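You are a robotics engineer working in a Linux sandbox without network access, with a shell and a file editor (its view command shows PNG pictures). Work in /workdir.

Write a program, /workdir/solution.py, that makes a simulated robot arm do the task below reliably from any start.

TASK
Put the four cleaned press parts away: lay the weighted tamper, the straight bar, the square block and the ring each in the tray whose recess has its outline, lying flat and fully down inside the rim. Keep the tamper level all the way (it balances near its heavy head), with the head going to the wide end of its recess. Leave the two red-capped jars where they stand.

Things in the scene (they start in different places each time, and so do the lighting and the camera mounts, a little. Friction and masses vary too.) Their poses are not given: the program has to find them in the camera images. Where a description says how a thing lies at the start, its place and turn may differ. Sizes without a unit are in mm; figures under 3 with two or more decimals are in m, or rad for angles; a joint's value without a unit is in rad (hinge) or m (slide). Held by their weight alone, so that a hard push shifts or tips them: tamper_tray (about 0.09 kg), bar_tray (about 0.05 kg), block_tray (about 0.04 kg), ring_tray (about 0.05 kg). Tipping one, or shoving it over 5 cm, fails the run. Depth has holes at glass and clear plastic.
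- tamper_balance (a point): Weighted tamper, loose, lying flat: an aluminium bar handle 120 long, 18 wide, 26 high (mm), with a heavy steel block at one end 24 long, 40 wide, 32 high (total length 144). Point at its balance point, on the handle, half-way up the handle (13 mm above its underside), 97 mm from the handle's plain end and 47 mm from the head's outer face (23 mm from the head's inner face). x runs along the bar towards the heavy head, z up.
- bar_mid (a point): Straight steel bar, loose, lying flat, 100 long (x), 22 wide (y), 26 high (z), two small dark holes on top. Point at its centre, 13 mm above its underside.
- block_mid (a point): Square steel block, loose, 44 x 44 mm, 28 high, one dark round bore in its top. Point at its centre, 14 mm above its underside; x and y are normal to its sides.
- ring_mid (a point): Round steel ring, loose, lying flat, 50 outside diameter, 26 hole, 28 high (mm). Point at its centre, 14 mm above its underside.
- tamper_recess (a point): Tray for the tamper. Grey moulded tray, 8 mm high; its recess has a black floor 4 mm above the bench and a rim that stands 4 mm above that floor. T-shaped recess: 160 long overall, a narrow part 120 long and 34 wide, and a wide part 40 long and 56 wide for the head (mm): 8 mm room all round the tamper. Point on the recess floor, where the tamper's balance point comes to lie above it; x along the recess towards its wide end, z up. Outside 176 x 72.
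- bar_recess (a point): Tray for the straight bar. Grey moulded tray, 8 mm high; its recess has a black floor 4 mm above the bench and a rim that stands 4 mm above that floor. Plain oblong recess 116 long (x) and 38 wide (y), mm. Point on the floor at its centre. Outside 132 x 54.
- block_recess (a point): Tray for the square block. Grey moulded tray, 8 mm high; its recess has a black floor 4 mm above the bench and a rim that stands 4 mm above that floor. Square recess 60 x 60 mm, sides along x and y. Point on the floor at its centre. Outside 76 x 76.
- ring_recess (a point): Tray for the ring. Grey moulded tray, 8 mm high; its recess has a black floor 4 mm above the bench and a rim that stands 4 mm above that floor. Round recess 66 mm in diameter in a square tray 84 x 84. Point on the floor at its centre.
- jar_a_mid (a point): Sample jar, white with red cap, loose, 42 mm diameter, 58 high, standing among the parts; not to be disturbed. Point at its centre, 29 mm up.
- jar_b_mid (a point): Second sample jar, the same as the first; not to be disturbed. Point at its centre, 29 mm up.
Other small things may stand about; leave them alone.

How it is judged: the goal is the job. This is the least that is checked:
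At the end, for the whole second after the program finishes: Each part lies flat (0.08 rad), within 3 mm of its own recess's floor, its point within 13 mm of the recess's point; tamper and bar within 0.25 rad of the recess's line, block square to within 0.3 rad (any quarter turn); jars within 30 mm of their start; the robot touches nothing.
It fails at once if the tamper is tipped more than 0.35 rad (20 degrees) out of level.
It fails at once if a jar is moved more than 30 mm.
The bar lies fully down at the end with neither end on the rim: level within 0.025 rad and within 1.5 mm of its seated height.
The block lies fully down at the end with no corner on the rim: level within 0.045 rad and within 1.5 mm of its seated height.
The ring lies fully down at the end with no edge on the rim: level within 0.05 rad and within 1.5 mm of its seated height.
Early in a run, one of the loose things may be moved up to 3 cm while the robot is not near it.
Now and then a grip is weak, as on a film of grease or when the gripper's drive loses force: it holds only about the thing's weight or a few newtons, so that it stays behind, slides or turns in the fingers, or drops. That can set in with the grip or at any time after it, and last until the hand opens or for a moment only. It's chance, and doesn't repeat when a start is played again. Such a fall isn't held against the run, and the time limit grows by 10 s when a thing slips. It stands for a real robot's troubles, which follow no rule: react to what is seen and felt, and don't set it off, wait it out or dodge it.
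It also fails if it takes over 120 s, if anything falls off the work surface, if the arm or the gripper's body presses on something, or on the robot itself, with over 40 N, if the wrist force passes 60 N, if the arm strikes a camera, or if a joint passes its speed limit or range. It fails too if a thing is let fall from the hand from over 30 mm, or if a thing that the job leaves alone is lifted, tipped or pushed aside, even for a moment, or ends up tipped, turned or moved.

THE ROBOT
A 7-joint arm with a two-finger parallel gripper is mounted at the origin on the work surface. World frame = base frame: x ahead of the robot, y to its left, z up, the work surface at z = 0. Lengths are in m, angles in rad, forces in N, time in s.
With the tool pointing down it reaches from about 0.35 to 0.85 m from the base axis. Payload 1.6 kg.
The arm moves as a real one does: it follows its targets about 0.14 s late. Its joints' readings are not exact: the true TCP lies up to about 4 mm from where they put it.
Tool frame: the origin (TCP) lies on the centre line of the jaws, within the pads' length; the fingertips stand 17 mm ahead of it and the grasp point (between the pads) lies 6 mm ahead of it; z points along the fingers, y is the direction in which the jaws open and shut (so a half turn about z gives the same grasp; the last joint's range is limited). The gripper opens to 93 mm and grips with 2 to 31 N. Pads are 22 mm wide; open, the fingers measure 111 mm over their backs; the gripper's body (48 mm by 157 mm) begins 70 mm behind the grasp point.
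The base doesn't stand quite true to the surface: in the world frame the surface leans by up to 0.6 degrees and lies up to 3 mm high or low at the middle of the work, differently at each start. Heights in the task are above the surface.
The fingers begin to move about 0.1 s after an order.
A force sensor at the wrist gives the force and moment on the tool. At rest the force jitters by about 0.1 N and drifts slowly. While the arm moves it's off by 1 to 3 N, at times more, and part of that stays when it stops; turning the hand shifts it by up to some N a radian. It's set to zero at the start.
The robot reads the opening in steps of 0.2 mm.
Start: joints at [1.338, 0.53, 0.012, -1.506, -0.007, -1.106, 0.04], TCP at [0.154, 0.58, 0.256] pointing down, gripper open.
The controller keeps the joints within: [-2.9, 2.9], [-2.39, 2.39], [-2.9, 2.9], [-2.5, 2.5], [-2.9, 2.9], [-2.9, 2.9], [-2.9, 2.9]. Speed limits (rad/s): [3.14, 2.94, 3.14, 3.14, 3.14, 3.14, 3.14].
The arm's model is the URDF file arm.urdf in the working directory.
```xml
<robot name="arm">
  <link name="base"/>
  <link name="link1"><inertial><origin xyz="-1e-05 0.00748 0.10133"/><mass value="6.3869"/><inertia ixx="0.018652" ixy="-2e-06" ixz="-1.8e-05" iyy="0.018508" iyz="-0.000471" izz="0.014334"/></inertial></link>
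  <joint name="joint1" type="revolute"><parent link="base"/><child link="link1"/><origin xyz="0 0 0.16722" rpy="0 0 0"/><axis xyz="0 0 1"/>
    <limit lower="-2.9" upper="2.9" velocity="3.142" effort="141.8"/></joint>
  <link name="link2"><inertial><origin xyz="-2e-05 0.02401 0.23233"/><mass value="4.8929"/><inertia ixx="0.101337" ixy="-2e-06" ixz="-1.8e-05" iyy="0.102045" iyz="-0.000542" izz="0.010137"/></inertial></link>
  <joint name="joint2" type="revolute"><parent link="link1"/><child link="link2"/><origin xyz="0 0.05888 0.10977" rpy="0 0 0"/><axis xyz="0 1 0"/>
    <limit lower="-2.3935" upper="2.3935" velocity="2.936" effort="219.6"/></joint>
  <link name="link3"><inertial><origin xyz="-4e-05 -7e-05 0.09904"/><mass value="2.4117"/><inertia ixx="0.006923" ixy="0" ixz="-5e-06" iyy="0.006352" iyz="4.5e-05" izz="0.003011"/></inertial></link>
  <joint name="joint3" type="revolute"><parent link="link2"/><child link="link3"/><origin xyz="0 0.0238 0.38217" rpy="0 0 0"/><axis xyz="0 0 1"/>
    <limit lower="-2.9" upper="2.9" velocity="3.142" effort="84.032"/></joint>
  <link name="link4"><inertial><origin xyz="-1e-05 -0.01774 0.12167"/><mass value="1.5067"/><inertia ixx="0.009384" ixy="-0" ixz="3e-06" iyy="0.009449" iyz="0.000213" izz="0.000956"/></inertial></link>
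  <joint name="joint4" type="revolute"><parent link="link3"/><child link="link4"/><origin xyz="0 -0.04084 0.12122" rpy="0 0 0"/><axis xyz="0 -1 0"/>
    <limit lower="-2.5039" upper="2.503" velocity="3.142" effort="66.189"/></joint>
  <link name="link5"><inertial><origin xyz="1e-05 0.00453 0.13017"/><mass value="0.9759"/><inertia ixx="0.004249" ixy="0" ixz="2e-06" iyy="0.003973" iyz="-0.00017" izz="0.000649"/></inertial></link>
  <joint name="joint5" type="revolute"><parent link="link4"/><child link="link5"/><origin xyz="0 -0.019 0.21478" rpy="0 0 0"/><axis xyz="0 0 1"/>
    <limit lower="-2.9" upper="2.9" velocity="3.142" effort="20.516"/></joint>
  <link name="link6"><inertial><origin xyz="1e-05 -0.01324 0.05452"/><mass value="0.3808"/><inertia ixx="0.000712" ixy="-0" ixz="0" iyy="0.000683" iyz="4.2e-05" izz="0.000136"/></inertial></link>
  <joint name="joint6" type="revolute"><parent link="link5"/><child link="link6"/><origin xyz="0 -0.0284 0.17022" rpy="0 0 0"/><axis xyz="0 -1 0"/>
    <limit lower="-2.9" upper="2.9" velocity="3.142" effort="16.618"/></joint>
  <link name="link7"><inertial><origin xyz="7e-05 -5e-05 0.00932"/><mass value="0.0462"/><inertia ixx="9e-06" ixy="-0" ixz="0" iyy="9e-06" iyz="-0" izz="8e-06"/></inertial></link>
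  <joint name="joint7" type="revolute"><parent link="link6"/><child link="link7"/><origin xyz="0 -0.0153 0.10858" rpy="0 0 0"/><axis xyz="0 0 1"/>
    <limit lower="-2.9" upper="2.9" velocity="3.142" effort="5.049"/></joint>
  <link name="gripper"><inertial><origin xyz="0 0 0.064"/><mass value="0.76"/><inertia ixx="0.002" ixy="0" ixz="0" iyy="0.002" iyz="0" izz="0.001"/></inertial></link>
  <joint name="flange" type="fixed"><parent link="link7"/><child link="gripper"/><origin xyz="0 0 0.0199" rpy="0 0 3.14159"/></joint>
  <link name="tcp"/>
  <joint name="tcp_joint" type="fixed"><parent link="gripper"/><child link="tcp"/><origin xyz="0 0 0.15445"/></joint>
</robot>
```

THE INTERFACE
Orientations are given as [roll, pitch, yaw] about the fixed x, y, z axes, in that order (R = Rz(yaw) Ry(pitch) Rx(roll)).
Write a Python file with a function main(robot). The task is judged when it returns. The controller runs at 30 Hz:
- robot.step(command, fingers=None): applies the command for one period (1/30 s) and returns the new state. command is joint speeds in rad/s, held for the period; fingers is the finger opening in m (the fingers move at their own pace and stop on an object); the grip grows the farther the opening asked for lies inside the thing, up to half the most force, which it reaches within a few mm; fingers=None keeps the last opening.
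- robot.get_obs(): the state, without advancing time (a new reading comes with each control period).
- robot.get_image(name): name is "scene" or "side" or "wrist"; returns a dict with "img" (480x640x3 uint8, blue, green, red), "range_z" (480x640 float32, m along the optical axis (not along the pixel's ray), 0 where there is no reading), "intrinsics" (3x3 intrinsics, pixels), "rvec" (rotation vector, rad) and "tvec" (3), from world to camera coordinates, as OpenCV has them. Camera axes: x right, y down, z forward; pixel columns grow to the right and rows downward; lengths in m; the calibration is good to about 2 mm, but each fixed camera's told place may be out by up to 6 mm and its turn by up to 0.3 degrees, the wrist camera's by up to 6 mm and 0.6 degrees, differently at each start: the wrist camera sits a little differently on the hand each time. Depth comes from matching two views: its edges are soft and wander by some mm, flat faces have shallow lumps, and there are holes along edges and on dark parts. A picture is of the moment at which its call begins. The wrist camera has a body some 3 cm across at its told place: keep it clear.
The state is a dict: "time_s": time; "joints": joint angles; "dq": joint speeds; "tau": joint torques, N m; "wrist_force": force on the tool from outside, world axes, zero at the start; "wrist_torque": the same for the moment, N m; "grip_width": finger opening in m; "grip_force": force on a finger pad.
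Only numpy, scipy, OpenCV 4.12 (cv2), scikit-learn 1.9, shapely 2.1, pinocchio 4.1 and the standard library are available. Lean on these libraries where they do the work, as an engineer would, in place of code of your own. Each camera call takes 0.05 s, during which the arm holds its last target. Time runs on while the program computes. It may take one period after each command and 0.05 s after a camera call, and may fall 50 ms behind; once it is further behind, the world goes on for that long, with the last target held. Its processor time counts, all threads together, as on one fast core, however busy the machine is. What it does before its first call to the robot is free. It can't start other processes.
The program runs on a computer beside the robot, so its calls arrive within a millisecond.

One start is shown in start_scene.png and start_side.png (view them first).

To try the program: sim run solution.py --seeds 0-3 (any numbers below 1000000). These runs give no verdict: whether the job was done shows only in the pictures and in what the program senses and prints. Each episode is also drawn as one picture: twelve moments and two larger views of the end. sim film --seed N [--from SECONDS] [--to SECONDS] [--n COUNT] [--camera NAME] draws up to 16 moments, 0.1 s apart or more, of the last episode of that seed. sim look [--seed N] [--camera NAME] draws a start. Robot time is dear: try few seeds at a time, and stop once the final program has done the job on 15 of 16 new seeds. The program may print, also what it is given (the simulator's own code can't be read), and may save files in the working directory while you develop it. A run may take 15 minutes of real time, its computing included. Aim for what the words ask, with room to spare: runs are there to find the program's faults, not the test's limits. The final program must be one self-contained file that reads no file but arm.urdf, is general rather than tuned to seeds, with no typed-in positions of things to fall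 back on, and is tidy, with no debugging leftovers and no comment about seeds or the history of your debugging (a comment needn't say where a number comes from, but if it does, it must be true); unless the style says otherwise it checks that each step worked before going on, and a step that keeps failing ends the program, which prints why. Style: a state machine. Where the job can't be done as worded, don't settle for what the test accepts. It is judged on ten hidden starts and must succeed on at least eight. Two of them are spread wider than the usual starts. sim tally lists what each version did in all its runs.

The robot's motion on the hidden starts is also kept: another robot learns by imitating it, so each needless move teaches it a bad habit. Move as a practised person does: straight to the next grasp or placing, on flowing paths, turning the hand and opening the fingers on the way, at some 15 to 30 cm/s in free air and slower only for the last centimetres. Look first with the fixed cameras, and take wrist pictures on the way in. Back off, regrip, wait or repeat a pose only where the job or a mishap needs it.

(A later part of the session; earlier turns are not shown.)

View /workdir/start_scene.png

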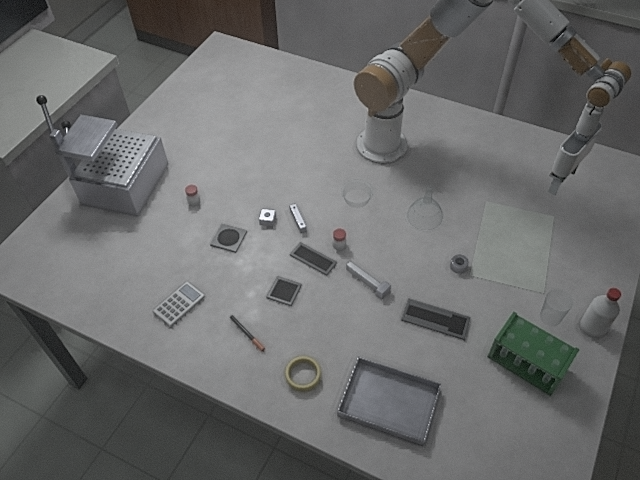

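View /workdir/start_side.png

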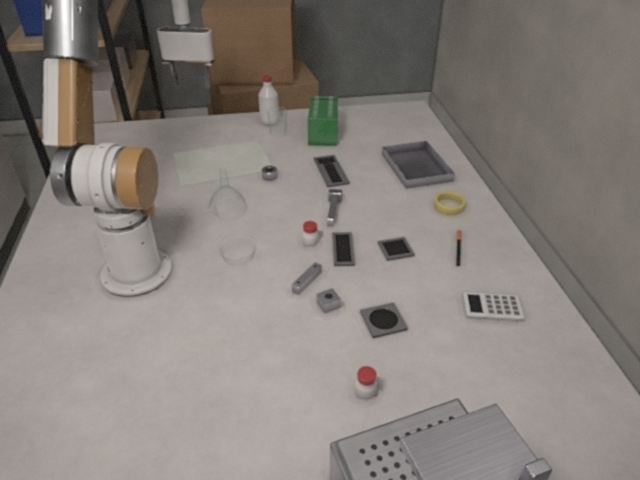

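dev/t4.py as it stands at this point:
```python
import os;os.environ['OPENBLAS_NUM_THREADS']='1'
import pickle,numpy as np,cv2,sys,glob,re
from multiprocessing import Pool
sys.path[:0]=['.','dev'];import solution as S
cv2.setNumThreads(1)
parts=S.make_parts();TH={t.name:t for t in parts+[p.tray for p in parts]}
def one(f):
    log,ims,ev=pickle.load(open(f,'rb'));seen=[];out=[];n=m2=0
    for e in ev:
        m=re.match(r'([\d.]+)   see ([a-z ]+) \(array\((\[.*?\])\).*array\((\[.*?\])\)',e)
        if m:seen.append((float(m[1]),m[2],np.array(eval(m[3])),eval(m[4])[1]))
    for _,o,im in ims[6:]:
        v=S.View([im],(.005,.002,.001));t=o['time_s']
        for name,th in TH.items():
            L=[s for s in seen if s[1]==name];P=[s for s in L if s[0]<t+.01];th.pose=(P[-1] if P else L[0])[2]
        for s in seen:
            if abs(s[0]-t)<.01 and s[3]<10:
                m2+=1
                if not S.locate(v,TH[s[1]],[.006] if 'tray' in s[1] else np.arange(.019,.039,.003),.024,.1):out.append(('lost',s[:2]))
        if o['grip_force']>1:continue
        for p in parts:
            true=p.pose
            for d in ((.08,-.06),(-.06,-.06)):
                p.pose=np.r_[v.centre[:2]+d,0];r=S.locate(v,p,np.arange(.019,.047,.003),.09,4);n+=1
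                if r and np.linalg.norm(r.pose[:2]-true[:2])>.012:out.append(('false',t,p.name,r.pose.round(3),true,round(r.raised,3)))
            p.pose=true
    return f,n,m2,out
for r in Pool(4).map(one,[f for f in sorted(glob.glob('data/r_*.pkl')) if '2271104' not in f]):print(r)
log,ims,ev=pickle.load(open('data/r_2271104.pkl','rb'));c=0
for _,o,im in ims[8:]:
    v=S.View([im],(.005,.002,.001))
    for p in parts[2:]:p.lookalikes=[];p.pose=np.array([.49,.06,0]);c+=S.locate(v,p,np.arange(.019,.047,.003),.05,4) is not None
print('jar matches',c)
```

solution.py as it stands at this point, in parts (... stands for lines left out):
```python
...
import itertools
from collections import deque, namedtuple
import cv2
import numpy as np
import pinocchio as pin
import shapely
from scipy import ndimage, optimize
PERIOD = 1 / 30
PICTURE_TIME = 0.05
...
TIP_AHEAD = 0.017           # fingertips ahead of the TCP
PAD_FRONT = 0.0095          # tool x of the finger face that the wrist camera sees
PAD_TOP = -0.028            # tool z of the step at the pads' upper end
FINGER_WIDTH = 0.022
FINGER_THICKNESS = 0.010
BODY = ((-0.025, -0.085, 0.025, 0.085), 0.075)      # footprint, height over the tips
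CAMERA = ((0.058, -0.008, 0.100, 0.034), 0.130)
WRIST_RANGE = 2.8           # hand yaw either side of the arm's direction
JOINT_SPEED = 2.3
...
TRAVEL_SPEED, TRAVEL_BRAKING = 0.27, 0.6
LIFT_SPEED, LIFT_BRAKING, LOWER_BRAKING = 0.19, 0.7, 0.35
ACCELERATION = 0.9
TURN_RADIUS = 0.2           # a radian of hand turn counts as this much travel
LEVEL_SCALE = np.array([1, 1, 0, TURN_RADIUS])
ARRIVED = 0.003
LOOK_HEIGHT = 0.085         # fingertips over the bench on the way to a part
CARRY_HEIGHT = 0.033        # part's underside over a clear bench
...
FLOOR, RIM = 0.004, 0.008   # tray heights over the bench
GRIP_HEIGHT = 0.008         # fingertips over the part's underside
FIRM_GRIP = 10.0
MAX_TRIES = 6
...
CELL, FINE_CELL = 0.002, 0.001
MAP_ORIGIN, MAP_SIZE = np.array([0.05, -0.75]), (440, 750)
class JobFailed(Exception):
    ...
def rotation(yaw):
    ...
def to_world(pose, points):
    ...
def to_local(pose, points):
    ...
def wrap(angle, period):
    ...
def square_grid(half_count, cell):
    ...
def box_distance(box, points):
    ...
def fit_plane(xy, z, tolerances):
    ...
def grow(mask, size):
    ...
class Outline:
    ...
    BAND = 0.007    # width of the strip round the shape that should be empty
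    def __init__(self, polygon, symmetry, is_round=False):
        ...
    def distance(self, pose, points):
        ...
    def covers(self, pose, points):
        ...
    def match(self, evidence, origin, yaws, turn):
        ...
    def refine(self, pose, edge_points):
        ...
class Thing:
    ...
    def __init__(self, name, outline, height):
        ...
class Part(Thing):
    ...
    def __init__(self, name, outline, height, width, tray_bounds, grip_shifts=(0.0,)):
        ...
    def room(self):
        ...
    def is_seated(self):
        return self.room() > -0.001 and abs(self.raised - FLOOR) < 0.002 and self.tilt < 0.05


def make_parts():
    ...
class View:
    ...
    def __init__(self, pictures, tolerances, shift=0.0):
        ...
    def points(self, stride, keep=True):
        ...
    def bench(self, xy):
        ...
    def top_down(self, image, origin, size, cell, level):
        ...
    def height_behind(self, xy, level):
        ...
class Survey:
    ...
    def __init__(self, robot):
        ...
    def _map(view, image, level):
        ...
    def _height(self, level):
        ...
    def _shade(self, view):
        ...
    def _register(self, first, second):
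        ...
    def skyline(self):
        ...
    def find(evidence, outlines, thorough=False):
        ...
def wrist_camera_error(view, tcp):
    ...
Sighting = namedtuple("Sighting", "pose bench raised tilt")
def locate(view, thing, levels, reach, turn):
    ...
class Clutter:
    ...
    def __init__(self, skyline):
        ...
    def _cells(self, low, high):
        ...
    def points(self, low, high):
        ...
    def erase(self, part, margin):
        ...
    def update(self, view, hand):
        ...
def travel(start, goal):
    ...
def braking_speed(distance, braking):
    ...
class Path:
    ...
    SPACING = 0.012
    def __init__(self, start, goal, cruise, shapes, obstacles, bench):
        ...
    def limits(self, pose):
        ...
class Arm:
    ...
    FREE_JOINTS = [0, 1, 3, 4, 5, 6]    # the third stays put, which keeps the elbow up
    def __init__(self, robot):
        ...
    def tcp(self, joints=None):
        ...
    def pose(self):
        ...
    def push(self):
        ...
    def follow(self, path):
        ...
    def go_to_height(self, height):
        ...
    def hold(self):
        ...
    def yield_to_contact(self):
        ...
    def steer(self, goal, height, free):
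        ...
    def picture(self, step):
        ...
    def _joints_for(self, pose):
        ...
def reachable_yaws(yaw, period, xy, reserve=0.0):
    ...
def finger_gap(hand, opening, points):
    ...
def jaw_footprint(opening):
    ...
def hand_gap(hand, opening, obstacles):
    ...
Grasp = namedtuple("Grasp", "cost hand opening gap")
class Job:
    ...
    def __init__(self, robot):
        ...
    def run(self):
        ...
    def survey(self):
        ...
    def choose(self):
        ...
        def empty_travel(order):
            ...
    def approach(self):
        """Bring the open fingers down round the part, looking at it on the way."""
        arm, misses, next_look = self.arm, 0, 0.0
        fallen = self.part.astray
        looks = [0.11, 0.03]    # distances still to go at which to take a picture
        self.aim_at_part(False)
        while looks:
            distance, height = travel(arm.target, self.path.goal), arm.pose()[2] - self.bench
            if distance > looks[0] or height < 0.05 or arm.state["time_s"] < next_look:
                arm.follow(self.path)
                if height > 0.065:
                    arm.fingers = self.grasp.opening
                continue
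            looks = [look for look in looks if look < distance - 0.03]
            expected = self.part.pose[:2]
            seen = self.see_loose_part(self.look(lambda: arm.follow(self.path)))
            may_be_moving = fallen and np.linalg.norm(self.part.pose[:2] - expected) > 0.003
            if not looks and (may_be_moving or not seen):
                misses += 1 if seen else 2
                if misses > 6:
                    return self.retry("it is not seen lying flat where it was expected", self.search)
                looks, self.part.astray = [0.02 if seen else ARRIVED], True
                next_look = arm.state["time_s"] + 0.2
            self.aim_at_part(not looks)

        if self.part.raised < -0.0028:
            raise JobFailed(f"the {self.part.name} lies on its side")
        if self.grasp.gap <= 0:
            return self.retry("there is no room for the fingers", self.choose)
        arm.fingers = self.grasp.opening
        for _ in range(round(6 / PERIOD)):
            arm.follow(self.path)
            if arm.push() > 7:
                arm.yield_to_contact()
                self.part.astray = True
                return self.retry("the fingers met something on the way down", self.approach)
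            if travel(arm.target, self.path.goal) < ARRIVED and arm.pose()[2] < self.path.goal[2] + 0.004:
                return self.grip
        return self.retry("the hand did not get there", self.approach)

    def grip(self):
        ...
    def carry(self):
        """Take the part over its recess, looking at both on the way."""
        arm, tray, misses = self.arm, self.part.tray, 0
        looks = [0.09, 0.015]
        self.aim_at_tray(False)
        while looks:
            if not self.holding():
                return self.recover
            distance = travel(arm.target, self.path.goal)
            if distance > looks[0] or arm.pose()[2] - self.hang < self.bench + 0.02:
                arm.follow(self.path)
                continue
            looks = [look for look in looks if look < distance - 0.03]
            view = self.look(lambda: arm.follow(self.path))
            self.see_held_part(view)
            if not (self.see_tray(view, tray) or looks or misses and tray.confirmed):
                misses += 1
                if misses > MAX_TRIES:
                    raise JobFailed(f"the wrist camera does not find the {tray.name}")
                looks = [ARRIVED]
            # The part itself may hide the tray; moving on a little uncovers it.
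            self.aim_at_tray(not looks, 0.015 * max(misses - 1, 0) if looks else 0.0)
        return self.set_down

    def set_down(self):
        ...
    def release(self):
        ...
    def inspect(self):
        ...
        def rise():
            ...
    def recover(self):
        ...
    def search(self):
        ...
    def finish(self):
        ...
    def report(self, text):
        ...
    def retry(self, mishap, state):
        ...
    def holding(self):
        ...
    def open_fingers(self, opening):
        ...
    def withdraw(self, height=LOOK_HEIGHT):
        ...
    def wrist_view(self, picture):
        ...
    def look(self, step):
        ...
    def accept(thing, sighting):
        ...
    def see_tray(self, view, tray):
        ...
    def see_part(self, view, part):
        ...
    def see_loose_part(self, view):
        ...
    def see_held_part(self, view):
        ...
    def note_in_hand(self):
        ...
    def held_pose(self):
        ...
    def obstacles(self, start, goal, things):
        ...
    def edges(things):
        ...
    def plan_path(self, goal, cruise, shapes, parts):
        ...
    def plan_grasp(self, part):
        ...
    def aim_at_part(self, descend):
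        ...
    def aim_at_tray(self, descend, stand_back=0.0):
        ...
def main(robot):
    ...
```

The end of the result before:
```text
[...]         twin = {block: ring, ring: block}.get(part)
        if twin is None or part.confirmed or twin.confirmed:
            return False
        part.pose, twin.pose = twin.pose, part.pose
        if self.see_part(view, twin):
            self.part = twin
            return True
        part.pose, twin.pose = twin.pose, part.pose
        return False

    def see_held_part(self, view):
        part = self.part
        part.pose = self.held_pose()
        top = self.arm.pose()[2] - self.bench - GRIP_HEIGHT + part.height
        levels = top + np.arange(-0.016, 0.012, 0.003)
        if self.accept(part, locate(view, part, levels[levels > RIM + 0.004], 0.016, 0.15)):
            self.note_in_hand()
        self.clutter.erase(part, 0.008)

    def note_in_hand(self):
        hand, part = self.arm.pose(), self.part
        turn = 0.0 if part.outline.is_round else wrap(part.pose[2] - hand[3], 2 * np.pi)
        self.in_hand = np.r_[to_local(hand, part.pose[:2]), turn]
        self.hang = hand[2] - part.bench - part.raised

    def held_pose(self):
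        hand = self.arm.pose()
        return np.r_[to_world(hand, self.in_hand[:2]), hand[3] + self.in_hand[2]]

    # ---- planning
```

```bash
cd /workdir; python3 - <<'E'
s=open('solution.py').read()
def rep(a,b):
    global s
    assert s.count(a)==1,a
    s=s.replace(a,b)
rep('''        return self.room() > -0.001 and abs(self.raised - FLOOR) < 0.002 and self.tilt < 0.05
''','''        askew = abs(wrap(self.pose[2] - self.tray.pose[2], self.outline.symmetry))
        return self.room() > 0.001 and askew < 0.15 and abs(self.raised - FLOOR) < 0.0013 and self.tilt < 0.025
''')
rep('''        if self.part.raised < -0.0028:''','''        if fallen and self.part.is_seated():
            return self.inspect
        if self.part.raised < -0.0028:''')
rep('''            if not (self.see_tray(view, tray) or looks or misses and tray.confirmed):
''','''            known = self.see_tray(view, tray) or (misses > 0 and tray.confirmed)
            if not known and not looks:
''')
open('solution.py','w').write(s)
import glob,pickle,numpy as np
print(np.unique(np.round([l[0]['grip_width']*1e3 for f in glob.glob('data/r_*.pkl') for l in pickle.load(open(f,'rb'))[0][::15] if l[0]['grip_force']>15])))
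E
sim run solution.py --seeds 1000-1007
```

```text
[18. 22. 44. 49. 50.]
seed 1000: ran (23.57 s)
  peaks (forces smoothed over 0.04 s; joint_speed as a share of its limit): {'wrist_N': 8.05, 'joint_speed': 0.44}
  printed:
      5.9 s  tamper seated, 5.7 mm from the nearest wall
     10.2 s  ring seated, 6.6 mm from the nearest wall
     16.7 s  block seated, 6.9 mm from the nearest wall
     21.7 s  bar seated, 7.2 mm from the nearest wall
     22.3 s  all four parts lie in their trays
seed 1001: ran (23.64 s, 0.06 s of it while the program computed)
  peaks (forces smoothed over 0.04 s; joint_speed as a share of its limit): {'wrist_N': 5.42, 'joint_speed': 0.35}
  printed:
      6.6 s  tamper seated, 6.1 mm from the nearest wall
     11.9 s  bar seated, 6.5 mm from the nearest wall
     17.4 s  block seated, 5.8 mm from the nearest wall
     21.8 s  ring seated, 6.4 mm from the nearest wall
     22.3 s  all four parts lie in their trays
seed 1002: ran (21.09 s, 0.09 s of it while the program computed)
  peaks (forces smoothed over 0.04 s; joint_speed as a share of its limit): {'wrist_N': 4.97, 'joint_speed': 0.29}
  printed:
      5.6 s  tamper seated, 6.7 mm from the nearest wall
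     10.5 s  ring seated, 6.8 mm from the nearest wall
     15.0 s  bar seated, 7.2 mm from the nearest wall
     19.2 s  block seated, 6.6 mm from the nearest wall
     19.8 s  all four parts lie in their trays
seed 1003: ran (23.95 s, 0.12 s of it while the program computed)
  peaks (forces smoothed over 0.04 s; joint_speed as a share of its limit): {'wrist_N': 4.94, 'joint_speed': 0.33}
  printed:
      7.2 s  ring seated, 7.1 mm from the nearest wall
     13.2 s  bar seated, 7.8 mm from the nearest wall
     17.1 s  tamper seated, 6.8 mm from the nearest wall
     22.1 s  block seated, 7.2 mm from the nearest wall
     22.6 s  all four parts lie in their trays
seed 1004: ran (22.08 s, 0.05 s of it while the program computed)
  peaks (forces smoothed over 0.04 s; joint_speed as a share of its limit): {'wrist_N': 5.06, 'joint_speed': 0.36}
  printed:
      6.0 s  block seated, 6.4 mm from the nearest wall
     10.8 s  ring seated, 6.8 mm from the nearest wall
     15.6 s  tamper seated, 6.1 mm from the nearest wall
     20.2 s  bar seated, 7.4 mm from the nearest wall
     20.8 s  all four parts lie in their trays
seed 1005: ran (23.57 s, 0.07 s of it while the program computed)
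  peaks (forces smoothed over 0.04 s; joint_speed as a share of its limit): {'wrist_N': 7.49, 'joint_speed': 0.29}
  printed:
      6.6 s  bar seated, 6.5 mm from the nearest wall
     11.9 s  ring seated, 7.1 mm from the nearest wall
     16.8 s  block seated, 6.4 mm from the nearest wall
     21.7 s  tamper seated, 5.7 mm from the nearest wall
     22.3 s  all four parts lie in their trays
seed 1006: ran (23.3 s)
  peaks (forces smoothed over 0.04 s; joint_speed as a share of its limit): {'wrist_N': 5.42, 'joint_speed': 0.4}
  printed:
      5.5 s  ring seated, 6.8 mm from the nearest wall
     11.8 s  bar seated, 7.7 mm from the nearest wall
     16.9 s  tamper seated, 6.3 mm from the nearest wall
     21.4 s  block seated, 6.8 mm from the nearest wall
     22.0 s  all four parts lie in their trays
seed 1007: ran (23.94 s, 0.09 s of it while the program computed)
  peaks (forces smoothed over 0.04 s; joint_speed as a share of its limit): {'wrist_N': 8.31, 'joint_speed': 0.38}
  printed:
      6.1 s  bar seated, 6.9 mm from the nearest wall
     10.4 s  ring seated, 6.9 mm from the nearest wall
     16.3 s  tamper seated, 6.5 mm from the nearest wall
     22.1 s  block seated, 6.4 mm from the nearest wall
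     22.6 s  all four parts lie in their trays
seed 1000 drawn, picture: /workdir/pics/film_41_1000.png
seed 1001 drawn, picture: /workdir/pics/film_41_1001.png
seed 1002 drawn, picture: /workdir/pics/film_41_1002.png
seed 1003 drawn, picture: /workdir/pics/film_41_1003.png
seed 1004 drawn, picture: /workdir/pics/film_41_1004.png
seed 1005 drawn, picture: /workdir/pics/film_41_1005.png
seed 1006 drawn, picture: /workdir/pics/film_41_1006.png
seed 1007 drawn, picture: /workdir/pics/film_41_1007.png
8 run
```

```bash
cd /workdir; sim run solution.py --seeds 1008-1015; python3 - <<'E'
import cv2,glob,numpy as np
for k in (0,1):
    T=[]
    for s in range(1000+8*k,1008+8*k):
        x=cv2.imread(glob.glob(f'pics/film_*_{s}.png')[0])[675:];x=np.hstack([cv2.resize(x[:,:600],(533,400)),cv2.resize(x[110:390,780:1100],(457,400),interpolation=2)])
        cv2.putText(x,str(s),(200,25),0,.8,(0,255,255),2);T.append(x)
    cv2.imwrite(f'pics/end{k}.png',np.vstack([np.hstack(T[i:i+2]) for i in range(0,8,2)]))
E
sim tally
```

View /workdir/pics/end0.png

View /workdir/pics/end1.png

```text
seed 1008: ran (23.82 s, 1.02 s of it while the program computed)
  peaks (forces smoothed over 0.04 s; joint_speed as a share of its limit): {'wrist_N': 5.42, 'joint_speed': 0.45}
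  printed:
      0.0 s  ring: the fixed cameras do not show the ring
      0.0 s  ring: the fixed cameras do not show the ring
      7.0 s  bar seated, 6.9 mm from the nearest wall
     11.0 s  tamper seated, 6.5 mm from the nearest wall
     16.7 s  block seated, 7.1 mm from the nearest wall
     22.0 s  ring seated, 7.3 mm from the nearest wall
     22.5 s  all four parts lie in their trays
seed 1009: ran (19.22 s, 0.12 s of it while the program computed)
  peaks (forces smoothed over 0.04 s; joint_speed as a share of its limit): {'wrist_N': 5.31, 'joint_speed': 0.36}
  printed:
      5.8 s  block seated, 6.9 mm from the nearest wall
      9.9 s  tamper seated, 5.8 mm from the nearest wall
     14.4 s  ring seated, 7.2 mm from the nearest wall
     17.4 s  bar: there is no room for the fingers
     17.5 s  bar: there is no room for the fingers
     17.6 s  bar: there is no room for the fingers
     17.6 s  bar: there is no room for the fingers
     17.7 s  bar: there is no room for the fingers
     17.8 s  bar: there is no room for the fingers
     17.8 s  stopped: the bar keeps failing: there is no room for the fingers; there is no room for the fingers; there is no room for the fingers; there is no room for the fingers; there is no room for the fingers; there is no room for the fingers
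seed 1010: ran (24.36 s, 0.12 s of it while the program computed)
  peaks (forces smoothed over 0.04 s; joint_speed as a share of its limit): {'wrist_N': 5.82, 'joint_speed': 0.23}
  printed:
      5.8 s  block seated, 6.5 mm from the nearest wall
     10.9 s  tamper seated, 6.6 mm from the nearest wall
     15.7 s  ring seated, 6.9 mm from the nearest wall
     22.5 s  bar seated, 6.3 mm from the nearest wall
     23.1 s  all four parts lie in their trays
seed 1011: ran (23.85 s, 0.08 s of it while the program computed)
  peaks (forces smoothed over 0.04 s; joint_speed as a share of its limit): {'wrist_N': 5.39, 'joint_speed': 0.37}
  printed:
      5.9 s  ring seated, 6.2 mm from the nearest wall
     11.6 s  block seated, 5.9 mm from the nearest wall
     17.3 s  bar seated, 6.4 mm from the nearest wall
     22.0 s  tamper seated, 6.0 mm from the nearest wall
     22.6 s  all four parts lie in their trays
seed 1012: ran (26.21 s, 0.07 s of it while the program computed)
  peaks (forces smoothed over 0.04 s; joint_speed as a share of its limit): {'wrist_N': 5.45, 'joint_speed': 0.28}
  printed:
      5.8 s  ring seated, 6.1 mm from the nearest wall
     11.1 s  block seated, 6.5 mm from the nearest wall
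     13.2 s  bar: it slipped from the fingers
     17.2 s  bar seated, 6.5 mm from the nearest wall
     24.4 s  tamper seated, 6.9 mm from the nearest wall
     24.9 s  all four parts lie in their trays
seed 1013: ran (24.28 s, 0.38 s of it while the program computed)
  peaks (forces smoothed over 0.04 s; joint_speed as a share of its limit): {'wrist_N': 7.5, 'joint_speed': 0.32}
  printed:
      7.2 s  block seated, 6.3 mm from the nearest wall
     13.2 s  tamper seated, 6.8 mm from the nearest wall
     18.2 s  bar seated, 7.1 mm from the nearest wall
     22.4 s  ring seated, 7.0 mm from the nearest wall
     23.0 s  all four parts lie in their trays
seed 1014: ran (23.65 s, 0.07 s of it while the program computed)
  peaks (forces smoothed over 0.04 s; joint_speed as a share of its limit): {'wrist_N': 5.63, 'joint_speed': 0.31}
  printed:
      6.0 s  bar seated, 6.4 mm from the nearest wall
     11.5 s  block seated, 6.7 mm from the nearest wall
     15.6 s  tamper seated, 7.3 mm from the nearest wall
     21.8 s  ring seated, 6.9 mm from the nearest wall
     22.4 s  all four parts lie in their trays
seed 1015: ran (25.68 s)
  peaks (forces smoothed over 0.04 s; joint_speed as a share of its limit): {'wrist_N': 4.87, 'joint_speed': 0.27}
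  printed:
      3.4 s  ring: it slipped from the fingers
      7.9 s  ring seated, 6.8 mm from the nearest wall
     12.8 s  block seated, 7.2 mm from the nearest wall
     17.4 s  tamper seated, 6.8 mm from the nearest wall
     23.8 s  bar seated, 6.6 mm from the nearest wall
     24.4 s  all four parts lie in their trays
seed 1008 drawn, picture: /workdir/pics/film_49_1008.png
seed 1009 drawn, picture: /workdir/pics/film_49_1009.png
seed 1010 drawn, picture: /workdir/pics/film_49_1010.png
seed 1011 drawn, picture: /workdir/pics/film_49_1011.png
seed 1012 drawn, picture: /workdir/pics/film_49_1012.png
seed 1013 drawn, picture: /workdir/pics/film_49_1013.png
seed 1014 drawn, picture: /workdir/pics/film_49_1014.png
seed 1015 drawn, picture: /workdir/pics/film_49_1015.png
8 run
version 1, dev/grab.py: 12 runs, on seeds 0-11; peak wrist force 0 N, highest fall 0 mm, largest shift of a thing to be left alone 0 mm
version 2, dev/probe.py: 1 runs, on seeds 9; peak wrist force 20 N, highest fall 0 mm, largest shift of a thing to be left alone 0 mm
version 3, dev/rec.py: 2 runs, on seeds 0-1; peak wrist force 6 N, highest fall 0 mm, largest shift of a thing to be left alone 0 mm
version 4, dev/rec.py: 10 runs, on seeds 2-11; peak wrist force 9 N, highest fall 0 mm, largest shift of a thing to be left alone 0 mm
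version 5, dev/inj.py: 4 runs, on seeds 20-23; peak wrist force 34 N, highest fall 53 mm, largest shift of a thing to be left alone 14 mm
version 6, dev/inj.py: 4 runs, on seeds 23-26; peak wrist force 19 N, highest fall 35 mm, largest shift of a thing to be left alone 0 mm
version 7, solution.py as it stands: 16 runs, on seeds 1000-1015; peak wrist force 8 N, highest fall 1 mm, largest shift of a thing to be left alone 0 mm
```

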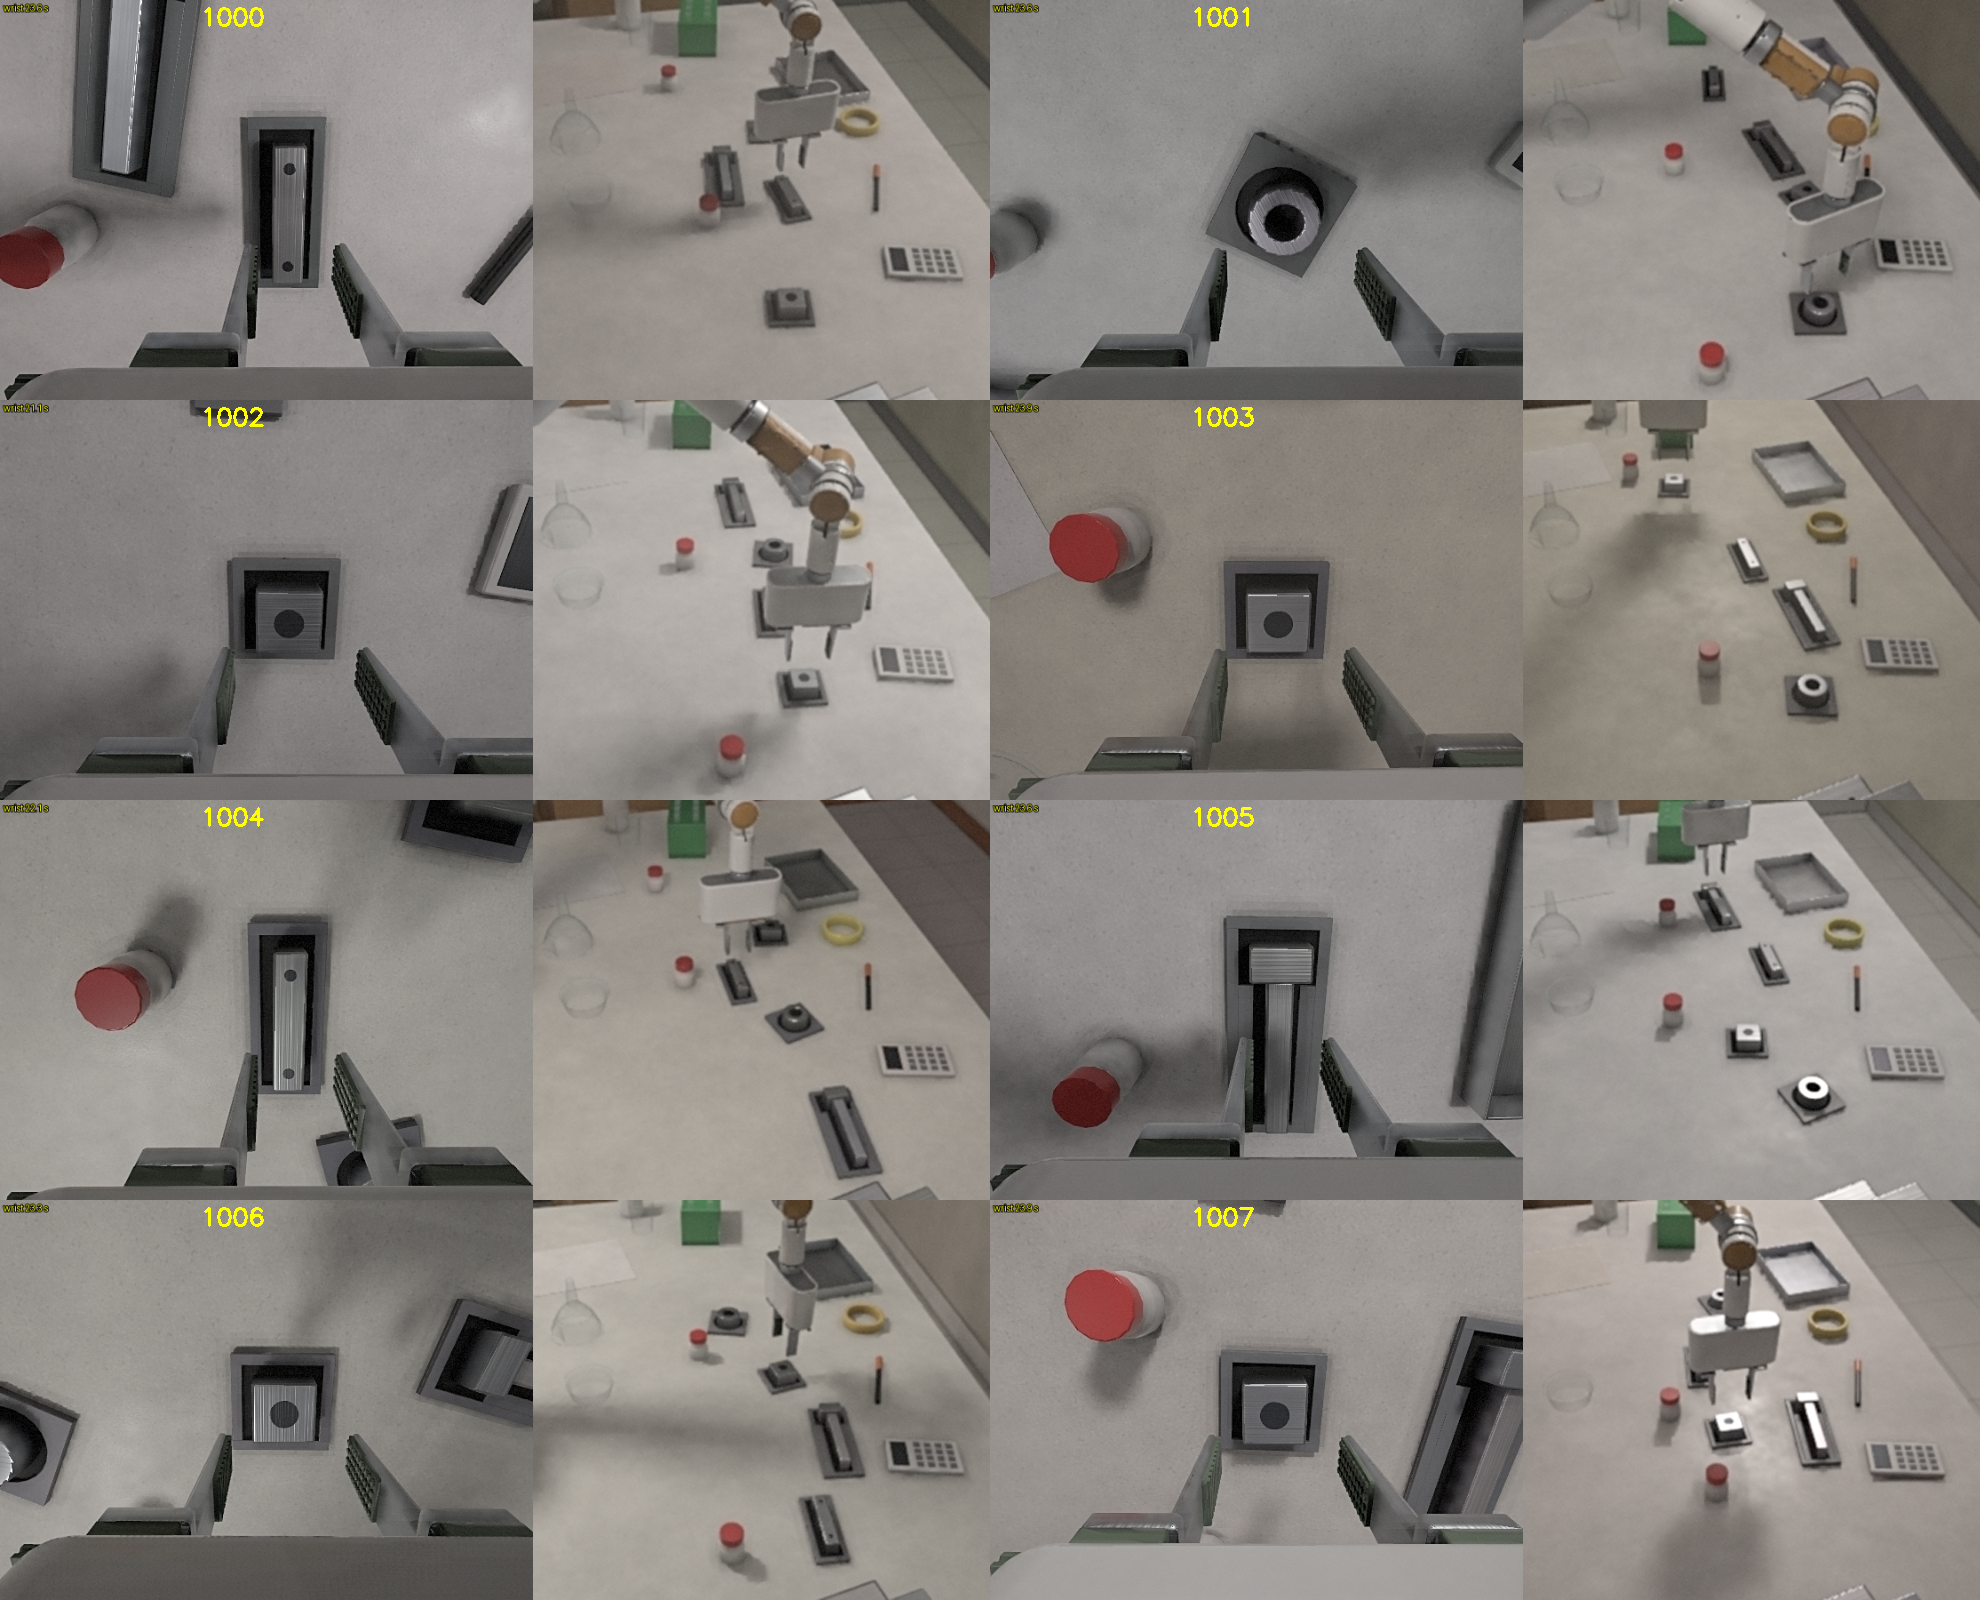

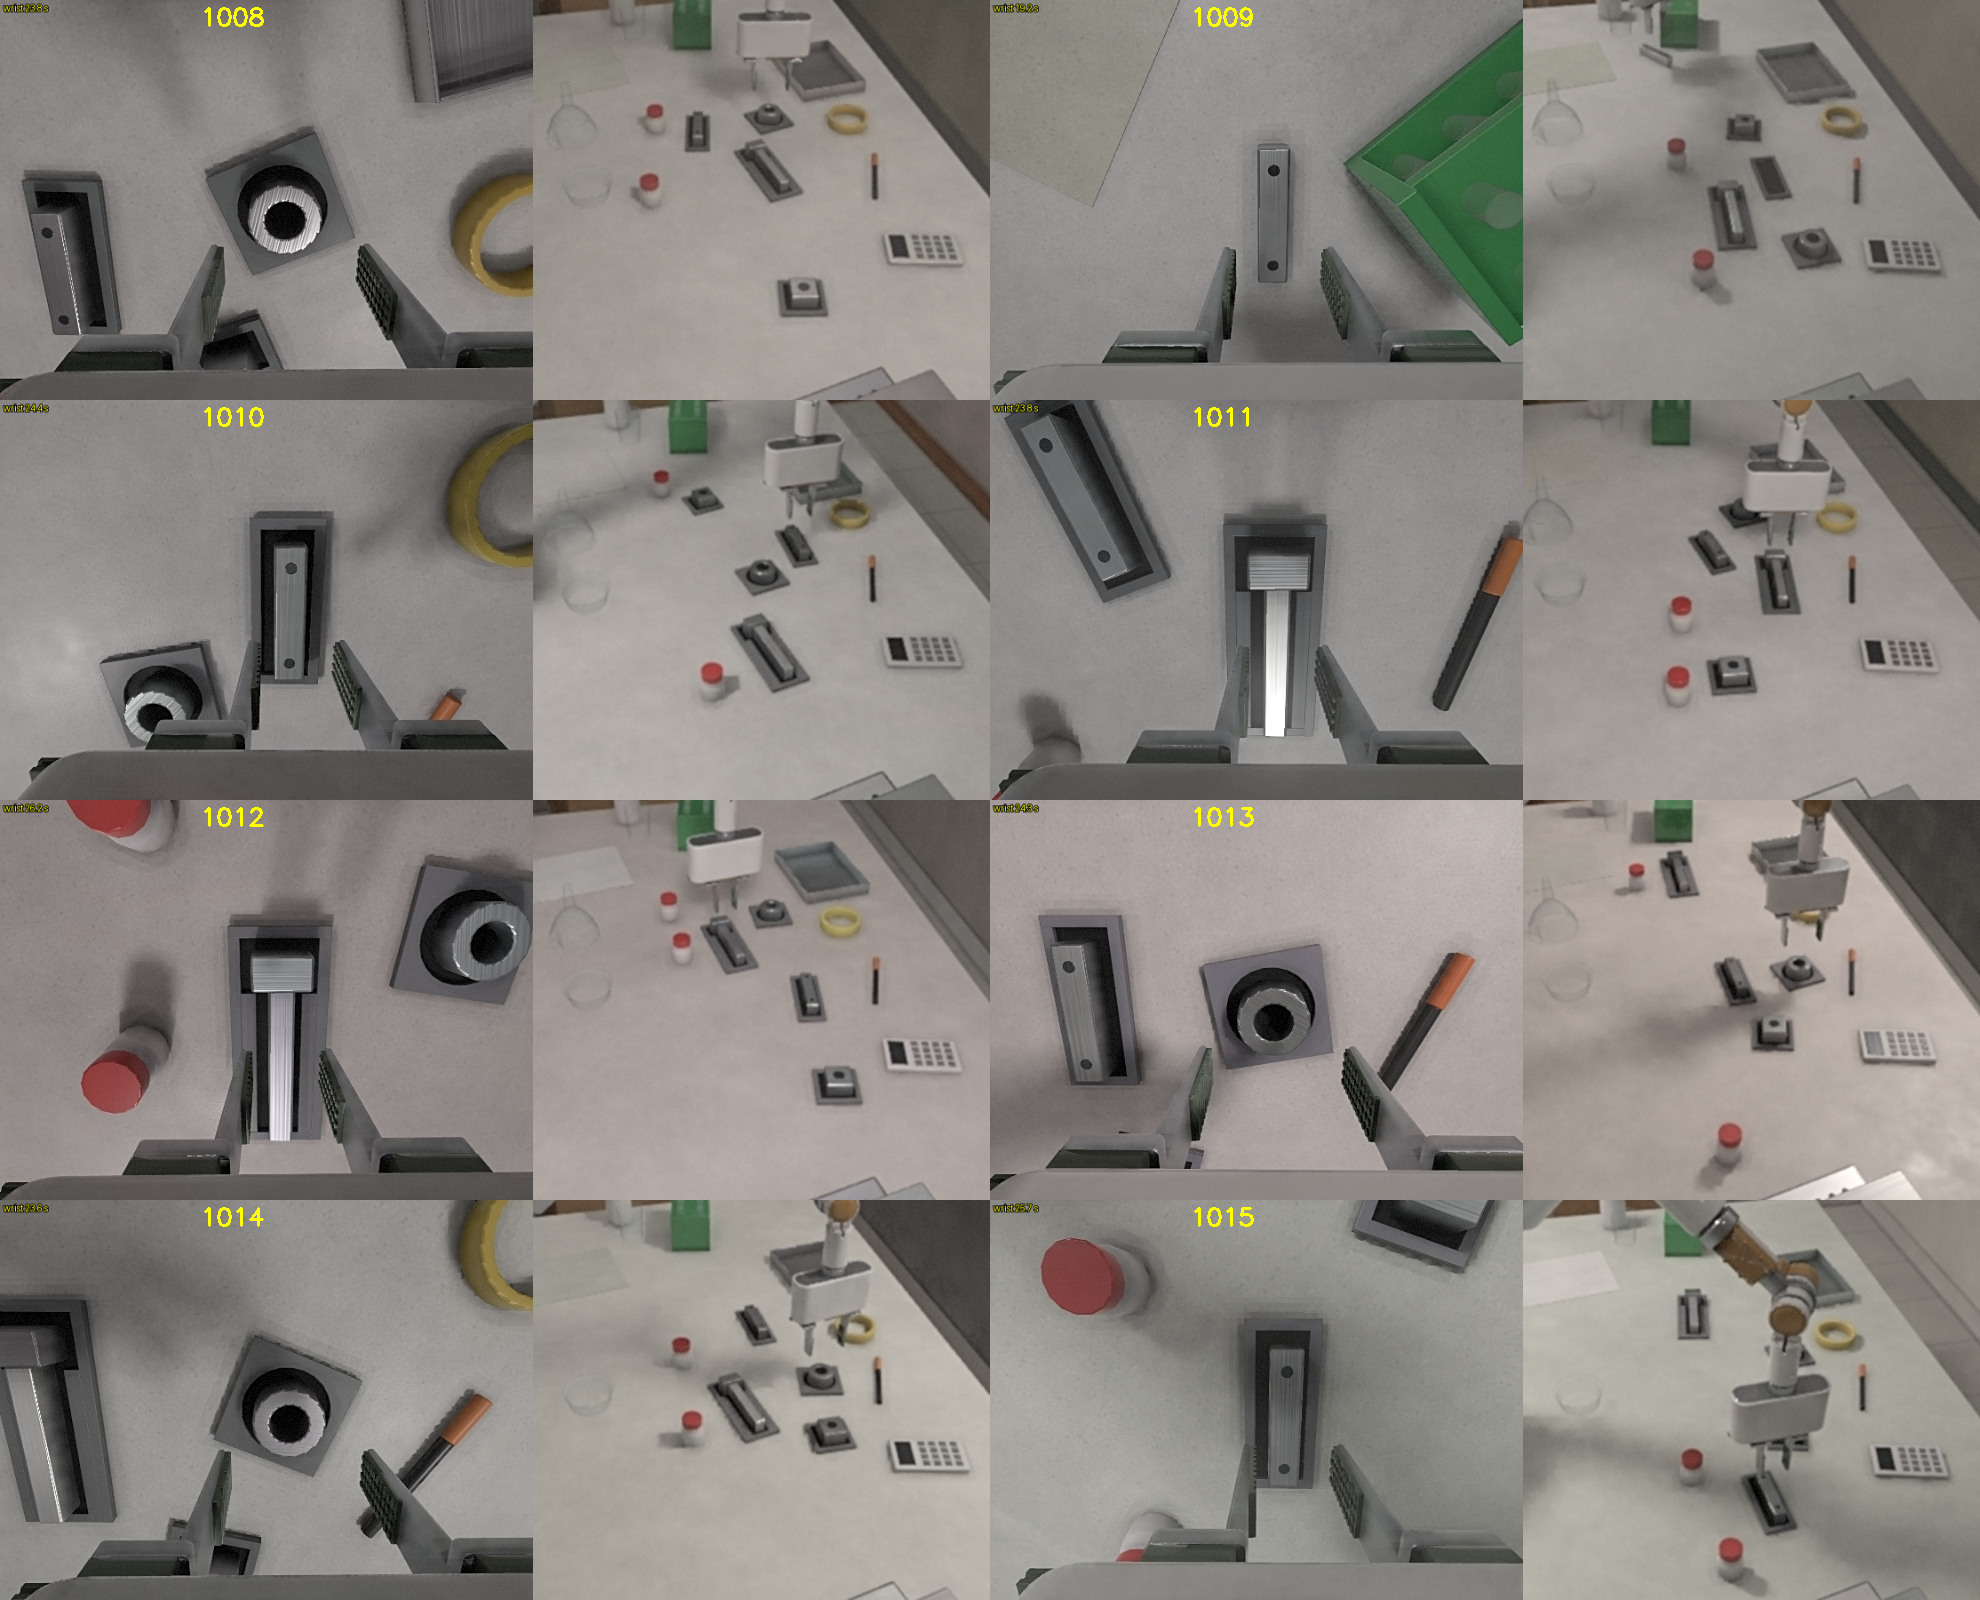

